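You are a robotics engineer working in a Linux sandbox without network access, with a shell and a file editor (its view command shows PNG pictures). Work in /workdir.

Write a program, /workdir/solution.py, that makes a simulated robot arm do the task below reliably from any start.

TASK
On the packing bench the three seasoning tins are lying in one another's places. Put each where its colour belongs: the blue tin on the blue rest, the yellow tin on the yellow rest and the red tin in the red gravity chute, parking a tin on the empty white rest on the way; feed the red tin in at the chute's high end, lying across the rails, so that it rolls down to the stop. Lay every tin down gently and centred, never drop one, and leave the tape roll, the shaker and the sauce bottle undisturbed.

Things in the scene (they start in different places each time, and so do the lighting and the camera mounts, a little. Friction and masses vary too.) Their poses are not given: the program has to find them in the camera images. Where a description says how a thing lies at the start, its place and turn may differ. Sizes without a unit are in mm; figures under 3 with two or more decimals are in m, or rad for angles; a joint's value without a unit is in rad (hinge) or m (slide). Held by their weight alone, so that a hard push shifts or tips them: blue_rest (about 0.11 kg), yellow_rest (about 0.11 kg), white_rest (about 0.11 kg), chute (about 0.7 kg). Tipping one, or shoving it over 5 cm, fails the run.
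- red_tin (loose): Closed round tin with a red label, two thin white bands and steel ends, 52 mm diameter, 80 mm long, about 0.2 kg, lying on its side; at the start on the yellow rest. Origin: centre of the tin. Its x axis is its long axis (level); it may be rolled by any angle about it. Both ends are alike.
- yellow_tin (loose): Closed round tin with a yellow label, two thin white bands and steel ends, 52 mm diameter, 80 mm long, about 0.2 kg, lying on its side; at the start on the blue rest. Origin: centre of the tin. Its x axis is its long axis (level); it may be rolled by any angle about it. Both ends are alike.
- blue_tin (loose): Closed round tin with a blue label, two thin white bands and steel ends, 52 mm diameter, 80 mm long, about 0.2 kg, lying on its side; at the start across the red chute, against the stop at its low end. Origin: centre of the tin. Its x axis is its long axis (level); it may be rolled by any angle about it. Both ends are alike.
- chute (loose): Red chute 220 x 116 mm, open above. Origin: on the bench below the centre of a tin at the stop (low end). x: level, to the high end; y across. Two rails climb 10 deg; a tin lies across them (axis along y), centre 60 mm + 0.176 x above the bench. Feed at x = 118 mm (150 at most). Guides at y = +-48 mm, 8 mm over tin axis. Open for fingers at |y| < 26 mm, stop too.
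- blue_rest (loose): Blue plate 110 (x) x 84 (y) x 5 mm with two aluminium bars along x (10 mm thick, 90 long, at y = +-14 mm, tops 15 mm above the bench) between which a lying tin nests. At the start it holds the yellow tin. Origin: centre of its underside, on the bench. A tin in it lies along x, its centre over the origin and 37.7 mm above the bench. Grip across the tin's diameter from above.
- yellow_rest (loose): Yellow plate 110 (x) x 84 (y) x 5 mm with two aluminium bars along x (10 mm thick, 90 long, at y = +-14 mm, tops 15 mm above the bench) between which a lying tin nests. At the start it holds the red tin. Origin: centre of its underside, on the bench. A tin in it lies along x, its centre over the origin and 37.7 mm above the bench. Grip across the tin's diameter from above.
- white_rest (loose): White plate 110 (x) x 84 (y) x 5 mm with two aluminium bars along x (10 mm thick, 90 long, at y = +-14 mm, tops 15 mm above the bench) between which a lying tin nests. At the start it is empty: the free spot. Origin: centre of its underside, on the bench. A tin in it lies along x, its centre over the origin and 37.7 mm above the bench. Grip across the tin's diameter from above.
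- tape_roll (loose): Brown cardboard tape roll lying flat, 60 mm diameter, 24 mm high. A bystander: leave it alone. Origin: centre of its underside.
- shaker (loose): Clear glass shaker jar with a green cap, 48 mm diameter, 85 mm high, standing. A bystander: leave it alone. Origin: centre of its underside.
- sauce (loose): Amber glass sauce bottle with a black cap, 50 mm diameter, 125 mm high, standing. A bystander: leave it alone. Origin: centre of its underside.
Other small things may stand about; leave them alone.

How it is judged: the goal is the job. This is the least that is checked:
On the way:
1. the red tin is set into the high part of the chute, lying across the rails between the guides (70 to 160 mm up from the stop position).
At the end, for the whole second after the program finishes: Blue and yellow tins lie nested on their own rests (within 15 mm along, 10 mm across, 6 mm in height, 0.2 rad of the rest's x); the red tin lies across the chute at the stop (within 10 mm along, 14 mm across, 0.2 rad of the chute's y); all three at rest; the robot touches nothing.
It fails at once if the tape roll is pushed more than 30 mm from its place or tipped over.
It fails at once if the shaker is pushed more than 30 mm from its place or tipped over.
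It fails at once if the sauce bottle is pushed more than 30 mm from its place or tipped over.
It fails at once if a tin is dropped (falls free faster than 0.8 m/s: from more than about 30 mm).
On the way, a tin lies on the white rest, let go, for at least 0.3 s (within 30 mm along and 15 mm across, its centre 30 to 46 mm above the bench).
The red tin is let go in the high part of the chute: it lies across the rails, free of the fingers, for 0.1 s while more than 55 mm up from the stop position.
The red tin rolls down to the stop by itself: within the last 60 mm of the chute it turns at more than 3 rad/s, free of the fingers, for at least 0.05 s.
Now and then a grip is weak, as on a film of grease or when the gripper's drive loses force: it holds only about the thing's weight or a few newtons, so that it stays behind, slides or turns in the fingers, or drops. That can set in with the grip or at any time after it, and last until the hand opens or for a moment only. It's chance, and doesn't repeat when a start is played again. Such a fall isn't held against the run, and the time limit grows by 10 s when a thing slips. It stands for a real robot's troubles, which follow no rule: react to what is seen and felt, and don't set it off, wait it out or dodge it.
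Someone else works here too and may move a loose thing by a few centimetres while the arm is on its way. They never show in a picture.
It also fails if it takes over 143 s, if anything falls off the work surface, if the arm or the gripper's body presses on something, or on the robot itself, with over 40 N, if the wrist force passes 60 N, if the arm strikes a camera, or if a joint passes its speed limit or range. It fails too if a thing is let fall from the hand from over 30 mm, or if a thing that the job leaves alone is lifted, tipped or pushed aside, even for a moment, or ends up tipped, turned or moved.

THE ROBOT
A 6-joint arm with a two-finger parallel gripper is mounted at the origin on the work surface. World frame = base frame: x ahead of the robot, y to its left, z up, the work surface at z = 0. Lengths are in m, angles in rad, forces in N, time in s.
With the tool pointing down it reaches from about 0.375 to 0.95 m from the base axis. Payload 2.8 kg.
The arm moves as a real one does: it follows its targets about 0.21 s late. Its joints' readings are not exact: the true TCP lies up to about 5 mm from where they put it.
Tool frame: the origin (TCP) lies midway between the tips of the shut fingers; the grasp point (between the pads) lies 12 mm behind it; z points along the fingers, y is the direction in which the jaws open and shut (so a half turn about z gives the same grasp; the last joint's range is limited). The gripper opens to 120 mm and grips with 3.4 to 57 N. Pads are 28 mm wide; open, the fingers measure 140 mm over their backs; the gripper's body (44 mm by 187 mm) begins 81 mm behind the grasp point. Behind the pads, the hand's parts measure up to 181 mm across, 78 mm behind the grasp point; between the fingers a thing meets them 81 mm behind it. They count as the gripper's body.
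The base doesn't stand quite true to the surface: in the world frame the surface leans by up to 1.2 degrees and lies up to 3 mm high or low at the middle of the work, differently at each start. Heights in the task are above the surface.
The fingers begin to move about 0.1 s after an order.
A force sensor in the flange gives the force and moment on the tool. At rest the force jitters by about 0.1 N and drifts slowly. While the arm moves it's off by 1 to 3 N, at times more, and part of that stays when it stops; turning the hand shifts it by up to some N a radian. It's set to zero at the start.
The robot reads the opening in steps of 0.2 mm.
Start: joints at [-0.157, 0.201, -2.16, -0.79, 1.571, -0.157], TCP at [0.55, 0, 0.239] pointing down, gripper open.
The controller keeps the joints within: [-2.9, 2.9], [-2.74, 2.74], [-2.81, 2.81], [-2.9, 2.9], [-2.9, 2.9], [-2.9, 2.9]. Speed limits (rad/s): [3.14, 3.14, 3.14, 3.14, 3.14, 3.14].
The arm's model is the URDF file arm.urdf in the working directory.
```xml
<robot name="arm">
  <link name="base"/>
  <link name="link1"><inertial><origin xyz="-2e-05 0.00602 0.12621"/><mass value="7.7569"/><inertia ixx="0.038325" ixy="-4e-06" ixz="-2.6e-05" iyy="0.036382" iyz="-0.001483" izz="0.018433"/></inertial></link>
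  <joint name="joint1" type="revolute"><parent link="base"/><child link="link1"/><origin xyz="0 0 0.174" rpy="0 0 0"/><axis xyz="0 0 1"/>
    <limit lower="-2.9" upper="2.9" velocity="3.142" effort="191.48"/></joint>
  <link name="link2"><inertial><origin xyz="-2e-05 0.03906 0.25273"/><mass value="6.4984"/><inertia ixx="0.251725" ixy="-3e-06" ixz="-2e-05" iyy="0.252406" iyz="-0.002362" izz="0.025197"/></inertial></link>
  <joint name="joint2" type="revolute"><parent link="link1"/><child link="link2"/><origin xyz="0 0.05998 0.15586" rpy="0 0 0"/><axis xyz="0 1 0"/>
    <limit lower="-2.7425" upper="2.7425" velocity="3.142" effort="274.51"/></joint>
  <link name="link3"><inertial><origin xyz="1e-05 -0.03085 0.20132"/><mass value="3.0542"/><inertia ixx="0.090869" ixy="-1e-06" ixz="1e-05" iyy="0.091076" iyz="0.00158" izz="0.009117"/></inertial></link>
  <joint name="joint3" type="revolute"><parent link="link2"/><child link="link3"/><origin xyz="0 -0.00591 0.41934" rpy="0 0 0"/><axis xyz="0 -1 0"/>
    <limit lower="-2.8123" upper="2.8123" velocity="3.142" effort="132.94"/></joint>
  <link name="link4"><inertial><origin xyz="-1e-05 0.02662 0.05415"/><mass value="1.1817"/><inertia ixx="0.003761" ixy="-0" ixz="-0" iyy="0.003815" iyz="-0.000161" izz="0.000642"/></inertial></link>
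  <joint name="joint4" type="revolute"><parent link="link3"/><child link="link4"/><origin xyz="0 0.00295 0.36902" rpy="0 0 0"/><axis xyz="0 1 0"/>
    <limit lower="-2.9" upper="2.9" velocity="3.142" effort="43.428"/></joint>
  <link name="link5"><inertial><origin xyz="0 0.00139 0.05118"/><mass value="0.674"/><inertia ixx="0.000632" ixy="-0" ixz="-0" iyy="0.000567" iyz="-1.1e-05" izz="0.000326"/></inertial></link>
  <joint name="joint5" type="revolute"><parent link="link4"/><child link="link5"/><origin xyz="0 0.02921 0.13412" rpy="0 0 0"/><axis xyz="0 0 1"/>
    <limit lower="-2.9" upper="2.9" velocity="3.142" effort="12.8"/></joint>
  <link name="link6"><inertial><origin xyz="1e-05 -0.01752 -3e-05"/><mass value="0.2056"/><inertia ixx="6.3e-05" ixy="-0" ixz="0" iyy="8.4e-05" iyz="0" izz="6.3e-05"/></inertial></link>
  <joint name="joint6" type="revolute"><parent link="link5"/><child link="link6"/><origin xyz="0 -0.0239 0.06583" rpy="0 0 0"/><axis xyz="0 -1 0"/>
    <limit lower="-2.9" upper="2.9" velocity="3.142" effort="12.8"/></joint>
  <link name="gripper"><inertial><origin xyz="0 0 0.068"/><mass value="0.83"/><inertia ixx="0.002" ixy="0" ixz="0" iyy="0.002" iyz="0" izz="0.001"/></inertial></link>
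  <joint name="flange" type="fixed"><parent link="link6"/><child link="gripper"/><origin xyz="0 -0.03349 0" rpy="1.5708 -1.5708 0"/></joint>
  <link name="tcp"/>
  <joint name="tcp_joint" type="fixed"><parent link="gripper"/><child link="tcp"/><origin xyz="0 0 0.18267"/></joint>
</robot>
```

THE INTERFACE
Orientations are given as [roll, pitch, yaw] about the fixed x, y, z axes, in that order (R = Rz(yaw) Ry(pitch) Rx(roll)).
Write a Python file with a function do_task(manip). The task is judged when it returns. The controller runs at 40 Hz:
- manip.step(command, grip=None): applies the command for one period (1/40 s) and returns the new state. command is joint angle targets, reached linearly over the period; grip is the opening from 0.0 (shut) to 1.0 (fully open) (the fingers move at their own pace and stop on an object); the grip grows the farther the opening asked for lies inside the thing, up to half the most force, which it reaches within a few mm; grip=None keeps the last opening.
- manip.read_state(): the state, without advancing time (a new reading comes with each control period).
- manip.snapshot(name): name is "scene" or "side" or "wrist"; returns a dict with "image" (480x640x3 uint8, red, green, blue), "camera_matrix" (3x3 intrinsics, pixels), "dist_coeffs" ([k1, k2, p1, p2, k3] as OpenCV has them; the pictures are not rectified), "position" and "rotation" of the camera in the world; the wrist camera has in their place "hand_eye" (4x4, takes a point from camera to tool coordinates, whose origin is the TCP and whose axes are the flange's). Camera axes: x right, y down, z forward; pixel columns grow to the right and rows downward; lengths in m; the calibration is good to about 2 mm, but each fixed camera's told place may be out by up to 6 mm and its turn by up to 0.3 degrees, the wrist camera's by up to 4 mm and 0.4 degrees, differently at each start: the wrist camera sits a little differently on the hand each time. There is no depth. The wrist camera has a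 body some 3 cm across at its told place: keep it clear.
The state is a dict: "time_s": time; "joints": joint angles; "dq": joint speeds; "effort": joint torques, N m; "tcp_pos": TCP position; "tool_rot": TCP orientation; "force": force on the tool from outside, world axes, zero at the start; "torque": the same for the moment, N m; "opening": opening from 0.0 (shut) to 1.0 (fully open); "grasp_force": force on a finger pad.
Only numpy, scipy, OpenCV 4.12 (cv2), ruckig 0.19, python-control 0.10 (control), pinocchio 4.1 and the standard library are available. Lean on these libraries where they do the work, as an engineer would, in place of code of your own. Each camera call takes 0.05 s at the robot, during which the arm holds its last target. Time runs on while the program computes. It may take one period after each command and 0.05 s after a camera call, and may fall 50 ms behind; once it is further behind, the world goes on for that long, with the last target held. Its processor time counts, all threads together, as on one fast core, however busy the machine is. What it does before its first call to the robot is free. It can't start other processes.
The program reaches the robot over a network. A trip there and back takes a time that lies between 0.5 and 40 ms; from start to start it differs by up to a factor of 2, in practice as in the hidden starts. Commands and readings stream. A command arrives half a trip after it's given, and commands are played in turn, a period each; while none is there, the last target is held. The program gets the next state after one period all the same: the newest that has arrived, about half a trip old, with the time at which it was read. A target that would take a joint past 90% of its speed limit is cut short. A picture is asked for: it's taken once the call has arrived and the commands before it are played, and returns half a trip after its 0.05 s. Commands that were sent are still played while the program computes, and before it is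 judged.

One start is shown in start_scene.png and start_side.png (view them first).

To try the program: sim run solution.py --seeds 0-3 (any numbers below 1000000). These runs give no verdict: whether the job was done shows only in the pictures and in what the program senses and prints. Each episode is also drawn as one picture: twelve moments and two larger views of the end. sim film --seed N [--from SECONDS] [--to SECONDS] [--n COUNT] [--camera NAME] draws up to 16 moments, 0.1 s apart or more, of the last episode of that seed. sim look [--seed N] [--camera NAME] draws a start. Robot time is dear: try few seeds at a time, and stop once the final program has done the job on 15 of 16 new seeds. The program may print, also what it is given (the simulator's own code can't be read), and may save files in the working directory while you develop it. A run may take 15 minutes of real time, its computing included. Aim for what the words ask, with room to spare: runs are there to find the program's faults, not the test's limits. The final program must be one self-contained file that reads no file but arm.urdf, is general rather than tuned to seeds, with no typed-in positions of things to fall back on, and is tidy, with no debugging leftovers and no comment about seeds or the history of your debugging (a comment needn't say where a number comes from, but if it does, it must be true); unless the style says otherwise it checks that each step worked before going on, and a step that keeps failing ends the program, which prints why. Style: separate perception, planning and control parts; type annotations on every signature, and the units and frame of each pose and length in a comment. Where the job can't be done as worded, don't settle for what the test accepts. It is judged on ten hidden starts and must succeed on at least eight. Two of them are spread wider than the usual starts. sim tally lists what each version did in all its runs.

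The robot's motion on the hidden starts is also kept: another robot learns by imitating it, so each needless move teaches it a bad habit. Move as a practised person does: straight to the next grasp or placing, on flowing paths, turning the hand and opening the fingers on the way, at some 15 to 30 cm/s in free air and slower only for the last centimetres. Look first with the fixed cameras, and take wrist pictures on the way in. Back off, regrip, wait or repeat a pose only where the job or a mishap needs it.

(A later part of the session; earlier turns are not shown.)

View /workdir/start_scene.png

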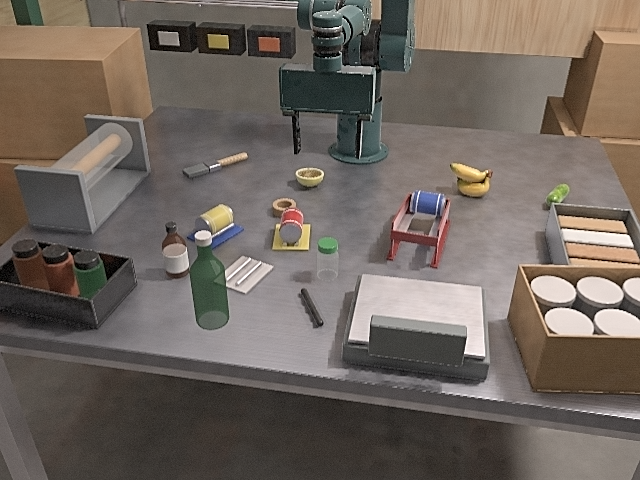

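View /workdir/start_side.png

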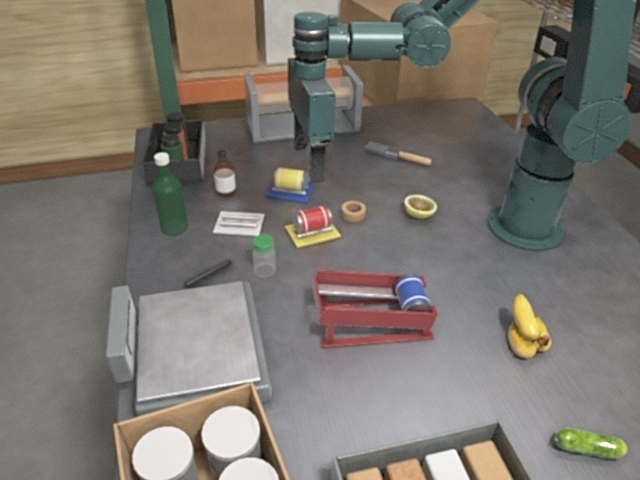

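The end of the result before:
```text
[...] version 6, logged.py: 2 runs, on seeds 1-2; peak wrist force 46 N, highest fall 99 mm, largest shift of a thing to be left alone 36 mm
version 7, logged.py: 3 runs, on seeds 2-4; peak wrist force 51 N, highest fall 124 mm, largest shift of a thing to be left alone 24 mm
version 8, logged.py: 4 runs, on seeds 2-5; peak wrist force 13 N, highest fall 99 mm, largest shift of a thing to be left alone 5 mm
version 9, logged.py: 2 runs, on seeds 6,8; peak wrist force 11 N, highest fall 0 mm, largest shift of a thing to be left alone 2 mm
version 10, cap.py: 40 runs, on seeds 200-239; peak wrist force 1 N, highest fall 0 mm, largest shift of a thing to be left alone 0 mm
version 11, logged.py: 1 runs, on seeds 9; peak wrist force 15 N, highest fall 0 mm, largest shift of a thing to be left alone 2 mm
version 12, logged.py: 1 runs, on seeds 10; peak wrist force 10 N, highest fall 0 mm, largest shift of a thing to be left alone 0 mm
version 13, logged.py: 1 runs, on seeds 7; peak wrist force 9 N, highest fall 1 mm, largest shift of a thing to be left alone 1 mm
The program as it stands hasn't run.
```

```bash
cd /workdir && awk 'length>100{print FILENAME":"FNR": "length}' src/*.py; cat out.txt; cat harness.txt; ls; sim --help
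```

```text
src/1_vision.py:118: 102
src/1_vision.py:188: 104
src/1_vision.py:189: 101
src/1_vision.py:190: 106
src/1_vision.py:215: 101
src/1_vision.py:243: 102
src/1_vision.py:254: 102
src/3_world.py:52: 101
src/3_world.py:66: 110
src/3_world.py:116: 101
src/3_world.py:126: 102
src/3_world.py:155: 102
src/3_world.py:157: 104
src/5_control.py:47: 104
src/5_control.py:148: 103
src/5_control.py:149: 101
src/6_job.py:142: 102
seed 7: ran (32.49 s, 1.19 s of it while the program computed)
  peaks (forces smoothed over 0.04 s; joint_speed as a share of its limit): {'wrist_N': 9.35, 'joint_speed': 0.45}
  printed:
    6.56 red tin to white: the tin had turned in the fingers and went down on one end
    17.10 blue tin to blue: the tin slipped out of the fingers
    31.02 all three tins are in their places
    TAG 11480
seed 7 drawn, picture: /workdir/pics/film_76_7.png
1 run


# ---- development logging ----
import pickle as _pk, time as _tm
_do=do_task; _L={'steps':[],'shots':[],'ev':[]}
class _M:
    def __init__(s,m): s.m=m; s.t=0
    def step(s,q,g=None):
        r=s.m.step(q,g); s.t=r['time_s']; _L['steps'].append((np.array(q),g,r)); return r
    def read_state(s): r=s.m.read_state(); s.t=r['time_s']; return r
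    def snapshot(s,n): r=s.m.snapshot(n); _L['shots'].append(dict(name=n,shot=r,t=s.t)); return r
_m=None
def _wrap(cls,name,fn):
    o=getattr(cls,name)
    def w(self,*a,**k):
        t=_tm.process_time(); r=o(self,*a,**k); fn(self,a,r,_tm.process_time()-t); return r
    setattr(cls,name,w)
def _f(p): return '(%.1f %.1f %.1f y%.3f p%.3f)'%(*(p[:3,3]*1e3),heading(p),p[2,0])
def _ev(x): _L['ev'].append('%6.2f #%d %s'%(_m.t,len(_L['shots'])-1,x))
_last=[None]
_r=refine
def refine(*a,**k):
    f=_r(*a,**k); _last[0]=f; return f
def _st(w): _L['shots'][-1].update(holders=dict(w.holders),tins=dict(w.tins))
_wrap(Arm,'look',lambda s,a,r,t:_L['shots'][-1].update(pose=r.pose,tool=r.hand[1],gap=s.gap))
_t=track
def track(view,body,pose,others,fr,*a):
    f=_t(view,body,pose,others,fr,*a)
    n=[k+'_tin' for k,b in TINS.items() if b is body]+[k for k,b in HOLDERS.items() if b is body]+['pair']
    _ev('   track %s %s s=%.2f n=%d d=%s tcpz=%.0f'%(n[0],_f(f.pose),f.support,f.count,np.round((f.pose[:3,3]-pose[:3,3])*1e3,1),view.hand[1][2,3]*1e3)); return f
_wrap(World,'__init__',lambda s,a,r,t:(_st(s),_ev('survey %s bottle %s %.2fs'%({k:_f(p) for k,p in s.holders.items()},s.bottle,t))))
_wrap(World,'see_tin',lambda s,a,r,t:_st(s))
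_wrap(World,'see_holder',lambda s,a,r,t:_st(s))
_wrap(World,'see_grip',lambda s,a,r,t:(_st(s),_ev('   grip %s %s s=%.2f n=%d %.3fs'%(r,_f(s.grip),_last[0].support,_last[0].count,t))))
_wrap(World,'guess_tin',lambda s,a,r,t:(_st(s),_ev('guess %s %.2fs'%(r,t))))
_wrap(World,'spot_tin',lambda s,a,r,t:(_st(s),_ev('spot_tin %s %s %.2fs'%(r,_f(s.tins[a[1]]) if r else '',t))))
_wrap(World,'is_in',lambda s,a,r,t:(_st(s),_ev('is_in %s %s s=%.2f'%(a[1:],r,_last[0].support))))
_wrap(Job,'pick',lambda s,a,r,t:_ev('PICKED gap %.1f F %.1f'%(s.arm.gap*1e3,s.arm.state['grasp_force'])))
_wrap(Job,'place',lambda s,a,r,t:_ev('PLACED %s'%(a,)))
_wrap(Job,'approach',lambda s,a,r,t:_ev('goal %s roll %.2f'%(_f(r),s.arm.level.goal[4])))
_wrap(Arm,'stay_at_height',lambda s,a,r,t:_ev('stay z=%.1f Fz=%.1f'%(a[0]*1e3,s.lift_force(1))))
_li=lies_in
def lies_in(t,s,margin=1.0):
    r=_li(t,s,margin)
    if margin<1.6 and np.linalg.norm(t[:3,3]-s[:3,3])<.05: _ev('   lies_in %s %s'%(r,_f(relative(s,t))))
    return r
import builtins as _b
def print(*a): _ev('PRINT '+' '.join(map(str,a))); _b.print('%.2f'%_m.t,*a)
#INJECT
def do_task(manip):
    global _m; _m=_M(manip)
    try: _do(_m)
    finally:
        tag=int(abs([s for s in _L['shots'] if s['name']=='scene'][0]['shot']['position'][0])*1e7)%100000
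        _pk.dump(_L,open(f'data/run_{tag}.pkl','wb')); _b.print('TAG',tag)
arm.urdf
ba.py
cap.py
cap.txt
data
dev.py
drop.txt
ed.py
ev.py
explore.py
go.sh
harness.txt
logged.py
odd.py
out.txt
pics
plot.py
shift.txt
show.py
solution.py
src
start_scene.png
start_side.png
t1.py
t10.py
t11.py
t12.py
t13.py
t2.py
t3.py
t4.py
t5.py
t6.py
t7.py
t8.py
t9.py
turn.txt
v.py
usage: sim [-h] {run,look,film,tally} ...

positional arguments:
  {run,look,film,tally}

options:
  -h, --help            show this help message and exit
```

```bash
cd /workdir && cp -r src src_bak && python3 - <<'P'
from ed import edit
edit('0_head.py',
'''def tin_body(colour: int) -> Body:
''','''def tin_body(colour: int) -> Body:
    """A tin: label, white bands and steel ends (mm, tin frame)."""
''',
'''def rest_body(colour: int) -> Body:
''','''def rest_body(colour: int) -> Body:
    """A rest: plate and two bars (mm, rest frame)."""
''',
'''def chute_body() -> Body:
''','''def chute_body() -> Body:
    """The chute (mm, in the chute frame or along the ramp)."""
''',
'''"""What the hand hides at this opening, with a margin; tool frame."""''','''"""What the hand hides at this opening, with a margin (mm, tool frame)."""''',
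'''# Poses of a tin that lies in a holder, in the holder's frame.''','''# Poses of a tin that lies in a holder (a rest or the chute), in the holder's frame.''',
'''def wrap(angle''','''def grid(xs: Array, ys: Array, zs: Array = np.zeros(1)) -> Array:
    """Every point (m, one a row) that these coordinates (m) combine to."""
    return np.stack(np.meshgrid(xs, ys, zs, indexing="ij"), -1).reshape(-1, 3)


def wrap(angle''',
)
edit('1_vision.py',
'''def grid(xs: Array, ys: Array, zs: Array = np.zeros(1)) -> Array:
    return np.stack(np.meshgrid(xs, ys, zs, indexing="ij"), -1).reshape(-1, 3)


''','',
'''              size: tuple[int, int]) -> tuple[Array, Array]:
''','''              size: tuple[int, int]) -> tuple[Array, Array]:
    """Maps that take the lens distortion out of a picture of this size (px)."""
''',
'''        self.pose = pose                                  # of the camera
''','''        self.pose = pose                                  # of the camera, world
''',
'''    def contains(self, pixels: Array) -> Array:
''','''    def contains(self, pixels: Array) -> Array:
        """Which pixels lie well inside the picture."""
''',
'''    def thinned(self, count: int) -> Edges:
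''','''    def thinned(self, count: int) -> Edges:
        """At most this many of the points, evenly picked."""
''',
'''class Fit:
    pose: Array
''','''class Fit:
    """A body's pose as found in a picture."""
    pose: Array              # world
''',
'''    ahead, behind = view.cast(np.vstack([pixels + across, pixels - across]), things)[1].reshape(2, -1)
''','''    _, materials = view.cast(np.vstack([pixels + across, pixels - across]), things)
    ahead, behind = materials.reshape(2, -1)
''',
'''    peaks = (strength[1:-1] >= strength[:-2]) & (strength[1:-1] > strength[2:])
    merit = peaks *''','''    crests = (strength[1:-1] >= strength[:-2]) & (strength[1:-1] > strength[2:])
    merit = crests *''',
'''    pixels = view.project(apply(pose, grid(span(0.016, 0.008), span(0.012, 0.012), span(0.012, 0.012))))
    shown = view.contains(pixels) & (view.cast(pixels, [(body, pose), *others])[1] == label.material)
    return float(colour_share(view.sample(pixels[None])[0], label.material) @ shown / max(1, shown.sum()))
''','''    core = grid(span(0.016, 0.008), span(0.012, 0.012), span(0.012, 0.012))    # m, tin frame
    pixels = view.project(apply(pose, core))
    _, materials = view.cast(pixels, [(body, pose), *others])
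    shown = view.contains(pixels) & (materials == label.material)
    shares = colour_share(view.sample(pixels[None])[0], label.material)
    return float(shares @ shown / max(1, shown.sum()))
''',
'''        slope = np.stack([((view.project(world + 1e-5 * axis) - pixels) * normals).sum(1) / 1e-5
                          for axis in rotation.T], 1)
        jacobian = np.c_[slope, np.cross(edges.points, slope)] * scale
''','''        rates = np.stack([((view.project(world + 1e-5 * axis) - pixels) * normals).sum(1) / 1e-5
                          for axis in rotation.T], 1)    # px/m
        jacobian = np.c_[rates, np.cross(edges.points, rates)] * scale
''',
'''            weighted = jacobian.T * trust / (1 + ((offsets - jacobian @ step) / width) ** 2) ** 2 / 4
''','''            misses = (offsets - jacobian @ step) / width
            weighted = jacobian.T * trust / (1 + misses ** 2) ** 2 / 4
''',
'''    turned = [make_pose(pose[:3, 3], yaw) @ make_pose(-pose[:3, 3]) @ pose for yaw in span(turn, 0.1)]
''','''    centred = make_pose(-pose[:3, 3]) @ pose
    turned = [make_pose(pose[:3, 3], yaw) @ centred for yaw in span(turn, 0.1)]
''',
'''    found = [search(view, visible_edges(view, body, make_pose(centre, yaw, pitch), others),
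                    [make_pose(centre, yaw + turn, pitch) for turn in span(0.13, 0.13)], shifts, step)
             for yaw in yaws]
''','''    found = []
    for yaw in yaws:
        edges = visible_edges(view, body, make_pose(centre, yaw, pitch), others)
        turned = [make_pose(centre, yaw + turn, pitch) for turn in span(0.13, 0.13)]
        found.append(search(view, edges, turned, shifts, step))
''',
)
edit('2_survey.py',
'''def cell_point(cell: tuple[int, int], height: float = 0.0) -> Array:
''','''def cell_point(cell: tuple[int, int], height: float = 0.0) -> Array:
    """The point (m, world) at this height (m) over a cell."""
''',
'''def stray_leads(views: Sequence[View], before: Sequence[View],
                colour: int) -> list[Lead]:''','''def stray_leads(views: Sequence[View], before: Sequence[View], colour: int) -> list[Lead]:''')
edit('3_world.py',
'''def trusted(fit: Fit) -> bool:
''','''def trusted(fit: Fit) -> bool:
    """Whether a fit is good enough to act on."""
''',
'''    """Whether a tin's pose matches a seat's, within `margin` times a snug fit."""
    offset = relative(seat, tin)
    return bool((np.abs(offset[:3, 3]) < margin * np.array([0.008, 0.006, 0.006])).all()
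                and np.hypot(offset[1, 0], offset[2, 0]) < margin * 0.12)
''','''    """Whether a tin's pose matches a seat's (both world), within `margin` times a snug fit."""
    offset = relative(seat, tin)
    return bool((np.abs(offset[:3, 3]) < margin * SNUG_SHIFT).all()
                and np.hypot(offset[1, 0], offset[2, 0]) < margin * SNUG_TURN)
''',
'''TRUSTED_POINTS = 30
''','''TRUSTED_POINTS = 30
SNUG_SHIFT = np.array([0.008, 0.006, 0.006])    # m, seat frame
SNUG_TURN = 0.12                                # rad
''',
'''        self.holders = {name: fit.pose for name, fit in fits.items()}
        self.tins = {tin: self.seat(holder) for holder, tin in START.items()}
        self.bottle = find_bottle(views, self.holders)    # m, world
''','''        self.holders = {name: fit.pose for name, fit in fits.items()}            # poses, world
        self.tins = {tin: self.seat(holder) for holder, tin in START.items()}    # poses, world
        self.bottle = find_bottle(views, self.holders)                           # m, world
''',
'''        return next((h for h in self.holders if lies_in(self.tins[tin], self.seat(h), margin)), None)
''','''        """The holder that this tin lies in, within `margin` times a snug fit."""
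        pose = self.tins[tin]
        return next((h for h in self.holders if lies_in(pose, self.seat(h), margin)), None)
''',
'''            points.append(self.bottle + np.c_[0.025 * np.cos(angle), 0.025 * np.sin(angle), 0 * angle + 0.08])
''','''            ring = 0.025 * np.c_[np.cos(angle), np.sin(angle), 0 * angle]
            points.append(self.bottle + ring + (0, 0, 0.08))
''',
'''                found = search(view, visible_edges(view, body, guess, others), turned, shifts, 0.003)
                fit = max(fit, refine(view, body, found[1], others, freedom, 0.003),
''','''                edges = visible_edges(view, body, guess, others)
                _, found = search(view, edges, turned, shifts, 0.003)
                fit = max(fit, refine(view, body, found, others, freedom, 0.003),
''',
'''"""Looks with the fixed cameras for holders that have moved by more than those cameras err."""''','''"""Updates holders that the fixed cameras show to have moved by more than they err."""''',
'''    def seat_leads(self) -> list[Lead]:
''','''    def seat_leads(self) -> list[Lead]:
        """The holders' seats, as places to look for a tin."""
''',
'''        """Likeliest place (m, world) of a lost tin by the fixed cameras, but for those `searched`."""
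        body = TINS[tin]
        leads = [lead for lead in stray_leads(views, self.first_views, COLOURS[tin]) + self.seat_leads()
''','''        """Likeliest place (m, world) of a lost tin, away from the places `searched` (m, world)."""
        body = TINS[tin]
        strays = stray_leads(views, self.first_views, COLOURS[tin])
        leads = [lead for lead in strays + self.seat_leads()
''')
edit('5_control.py',
'''        self.position, self.velocity, self.acceleration = map(np.array, self._path.at_time(self._clock))
''','''        motion = self._path.at_time(self._clock)
        self.position, self.velocity, self.acceleration = map(np.array, motion)
''',
'''    def advance(self, dt: float) -> None:
''','''    def advance(self, dt: float) -> None:
        """Moves on by `dt` (s)."""
''',
'''    def time_left(self) -> float:
''','''    def time_left(self) -> float:
        """Time (s) until the goal is reached."""
''',
'''        self._joints = self._inverse(make_pose((x * outward, y * outward, z), yaw, pitch, roll) @ FLIP)
        self._gap += np.clip(self._gap_goal - self._gap, -self._gap_speed * dt, self._gap_speed * dt)
''','''        hand = make_pose((x * outward, y * outward, z), yaw, pitch, roll)
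        self._joints = self._inverse(hand @ FLIP)
        travel = self._gap_speed * dt    # m
        self._gap += np.clip(self._gap_goal - self._gap, -travel, travel)
''',
'''    def wait(self, duration: float) -> None:
''','''    def wait(self, duration: float) -> None:
        """Plays periods for `duration` (s)."""
''',
'''    def fixed_views(self) -> list[View]:
''','''    def fixed_views(self) -> list[View]:
        """Takes a picture with each fixed camera."""
''',
'''        self._level_speed = np.array([SPEED, SPEED, 1.5, 0.8, 0.8])
''','''        self._level_speed = np.array([SPEED, SPEED, 1.5, 0.8, 0.8])    # m/s, then rad/s
''')
edit('6_job.py',
'''        world.hold = choose_hold(world.tins[tin], world.obstacles(tin), failed) if stray else BY_SIDES
''','''        world.hold = BY_SIDES
        if stray:
            world.hold = choose_hold(world.tins[tin], world.obstacles(tin), failed)
''',
'''    def run(self) -> None:
''','''    def run(self) -> None:
        """Makes the moves, then checks the result and puts right what is amiss."""
''')
P
python3 -c "import dev"; awk 'length>100{print FILENAME":"FNR": "length}' solution.py; python3 -m pyflakes solution.py 2>&1 | head; python3 - <<'P'
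import ast
t=ast.parse(open('/workdir/solution.py').read())
for n in ast.walk(t):
    if isinstance(n,ast.FunctionDef):
        if n.returns is None or any(a.annotation is None and a.arg!='self' for a in n.args.args): print('noann',n.name)
P
python3 t13.py | tail -5
```

```bash
cd /workdir && cat odd.py show.py; ls data | head -80
```

```text
235 0.87/0.00 0.92/0.00 0.81/0.00 0.96/0.64 (array([ 0.66, -0.32]), np.float64(0.216))
236 0.79/0.14 0.76/0.00 0.79/0.22 0.88/0.62 (array([ 0.68, -0.33]), np.float64(0.111))
237 0.87/0.07 0.91/0.00 0.76/0.00 0.89/0.54 (array([ 0.7 , -0.35]), np.float64(0.118))
238 0.82/0.11 0.89/0.00 0.77/0.00 0.98/0.57 (array([ 0.67, -0.35]), np.float64(0.188))
239 0.76/0.00 0.87/0.00 0.73/0.00 0.94/0.69 None
```

```text
import pickle,sys,re,numpy as np
for s in sys.argv[1:]:
    L=pickle.load(open(f'data/r{s}.pkl','rb'));print('--',s);g=None;dz=[];li=[];pl=False
    for e in L['ev']:
        m=re.search(r'track (\w+) .* s=(\S+) n=(\d+) d=\[(.*)\] tcpz=(\d+)',e)
        if m and m[1]!='pair':
            d=np.array(m[4].split(),float)
            if (float(m[2])>.55 and np.hypot(*d[:2])>18) or (.3<float(m[2])<.62 and int(m[3])>30): print(e)
        m=re.search(r'grip (\w+) \((\S+) (\S+) (\S+) y\S+ p(\S+)\) s=(\S+)',e)
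        if m and (m[1]=='False' or abs(float(m[2]))>4 or abs(float(m[4])+12)>4.5 or abs(float(m[5]))>.02 or float(m[6])<.68): print(e)
        m=re.search(r'goal \(\S+ \S+ (\S+).* roll (\S+)',e)
        if m:
            g=float(m[1])
            if abs(float(m[2]))>.01: print(e)
        m=re.search(r'stay z=(\S+)',e)
        if m: dz.append(round(float(m[1])-g,1));pl=True
        m=re.search(r'lies_in \w+ \((\S+) (\S+)',e)
        if m and pl: li.append((float(m[1]),float(m[2])));pl=False
        if 'PRINT' in e and 'all three' not in e: print(e)
    S=[x[2] for x in L['steps']];w=[round(x['time_s'],2) for a,x in zip(S,S[1:]) if a['grasp_force']>20 and x['grasp_force']<20]
    print('touch-goal',dz,'seat err',li,'grip ends',w)
from dev import *
L=pickle.load(open(f'data/r{sys.argv[1]}.pkl','rb'));O=[]
for i in map(int,sys.argv[2].split(',')):
    s=L['shots'][i];v=View(s['shot'],s['pose'],(hand_body(round(s['gap']*1e3)),s['tool']))
    v.img=cv2.undistort(s['shot']['image'],s['shot']['camera_matrix'],s['shot']['dist_coeffs'])[:,:,::-1].copy()
    th=[(HOLDERS[k],p) for k,p in s.get('holders',{}).items()]+[(TINS[k],p) for k,p in s.get('tins',{}).items()]
    im=draw(v,th,1);cv2.putText(im,f"#{i} t={s['t']:.1f}",(5,20),0,.7,(255,255,255),2);O.append(im)
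cv2.imwrite('pics/a.png',mosaic(O,min(3,len(O))))
explore.pkl
r0.pkl
r1.pkl
r10.pkl
r2.pkl
r3.pkl
r4.pkl
r5.pkl
r6.pkl
r7.pkl
r8.pkl
r9.pkl
s0.pkl
s1.pkl
s2.pkl
s200.pkl
s201.pkl
s202.pkl
s203.pkl
s204.pkl
s205.pkl
s206.pkl
s207.pkl
s208.pkl
s209.pkl
s210.pkl
s211.pkl
s212.pkl
s213.pkl
s214.pkl
s215.pkl
s216.pkl
s217.pkl
s218.pkl
s219.pkl
s220.pkl
s221.pkl
s222.pkl
s223.pkl
s224.pkl
s225.pkl
s226.pkl
s227.pkl
s228.pkl
s229.pkl
s230.pkl
s231.pkl
s232.pkl
s233.pkl
s234.pkl
s235.pkl
s236.pkl
s237.pkl
s238.pkl
s239.pkl
s3.pkl
s4.pkl
s5.pkl
s6.pkl
s7.pkl
s8.pkl
s9.pkl
```

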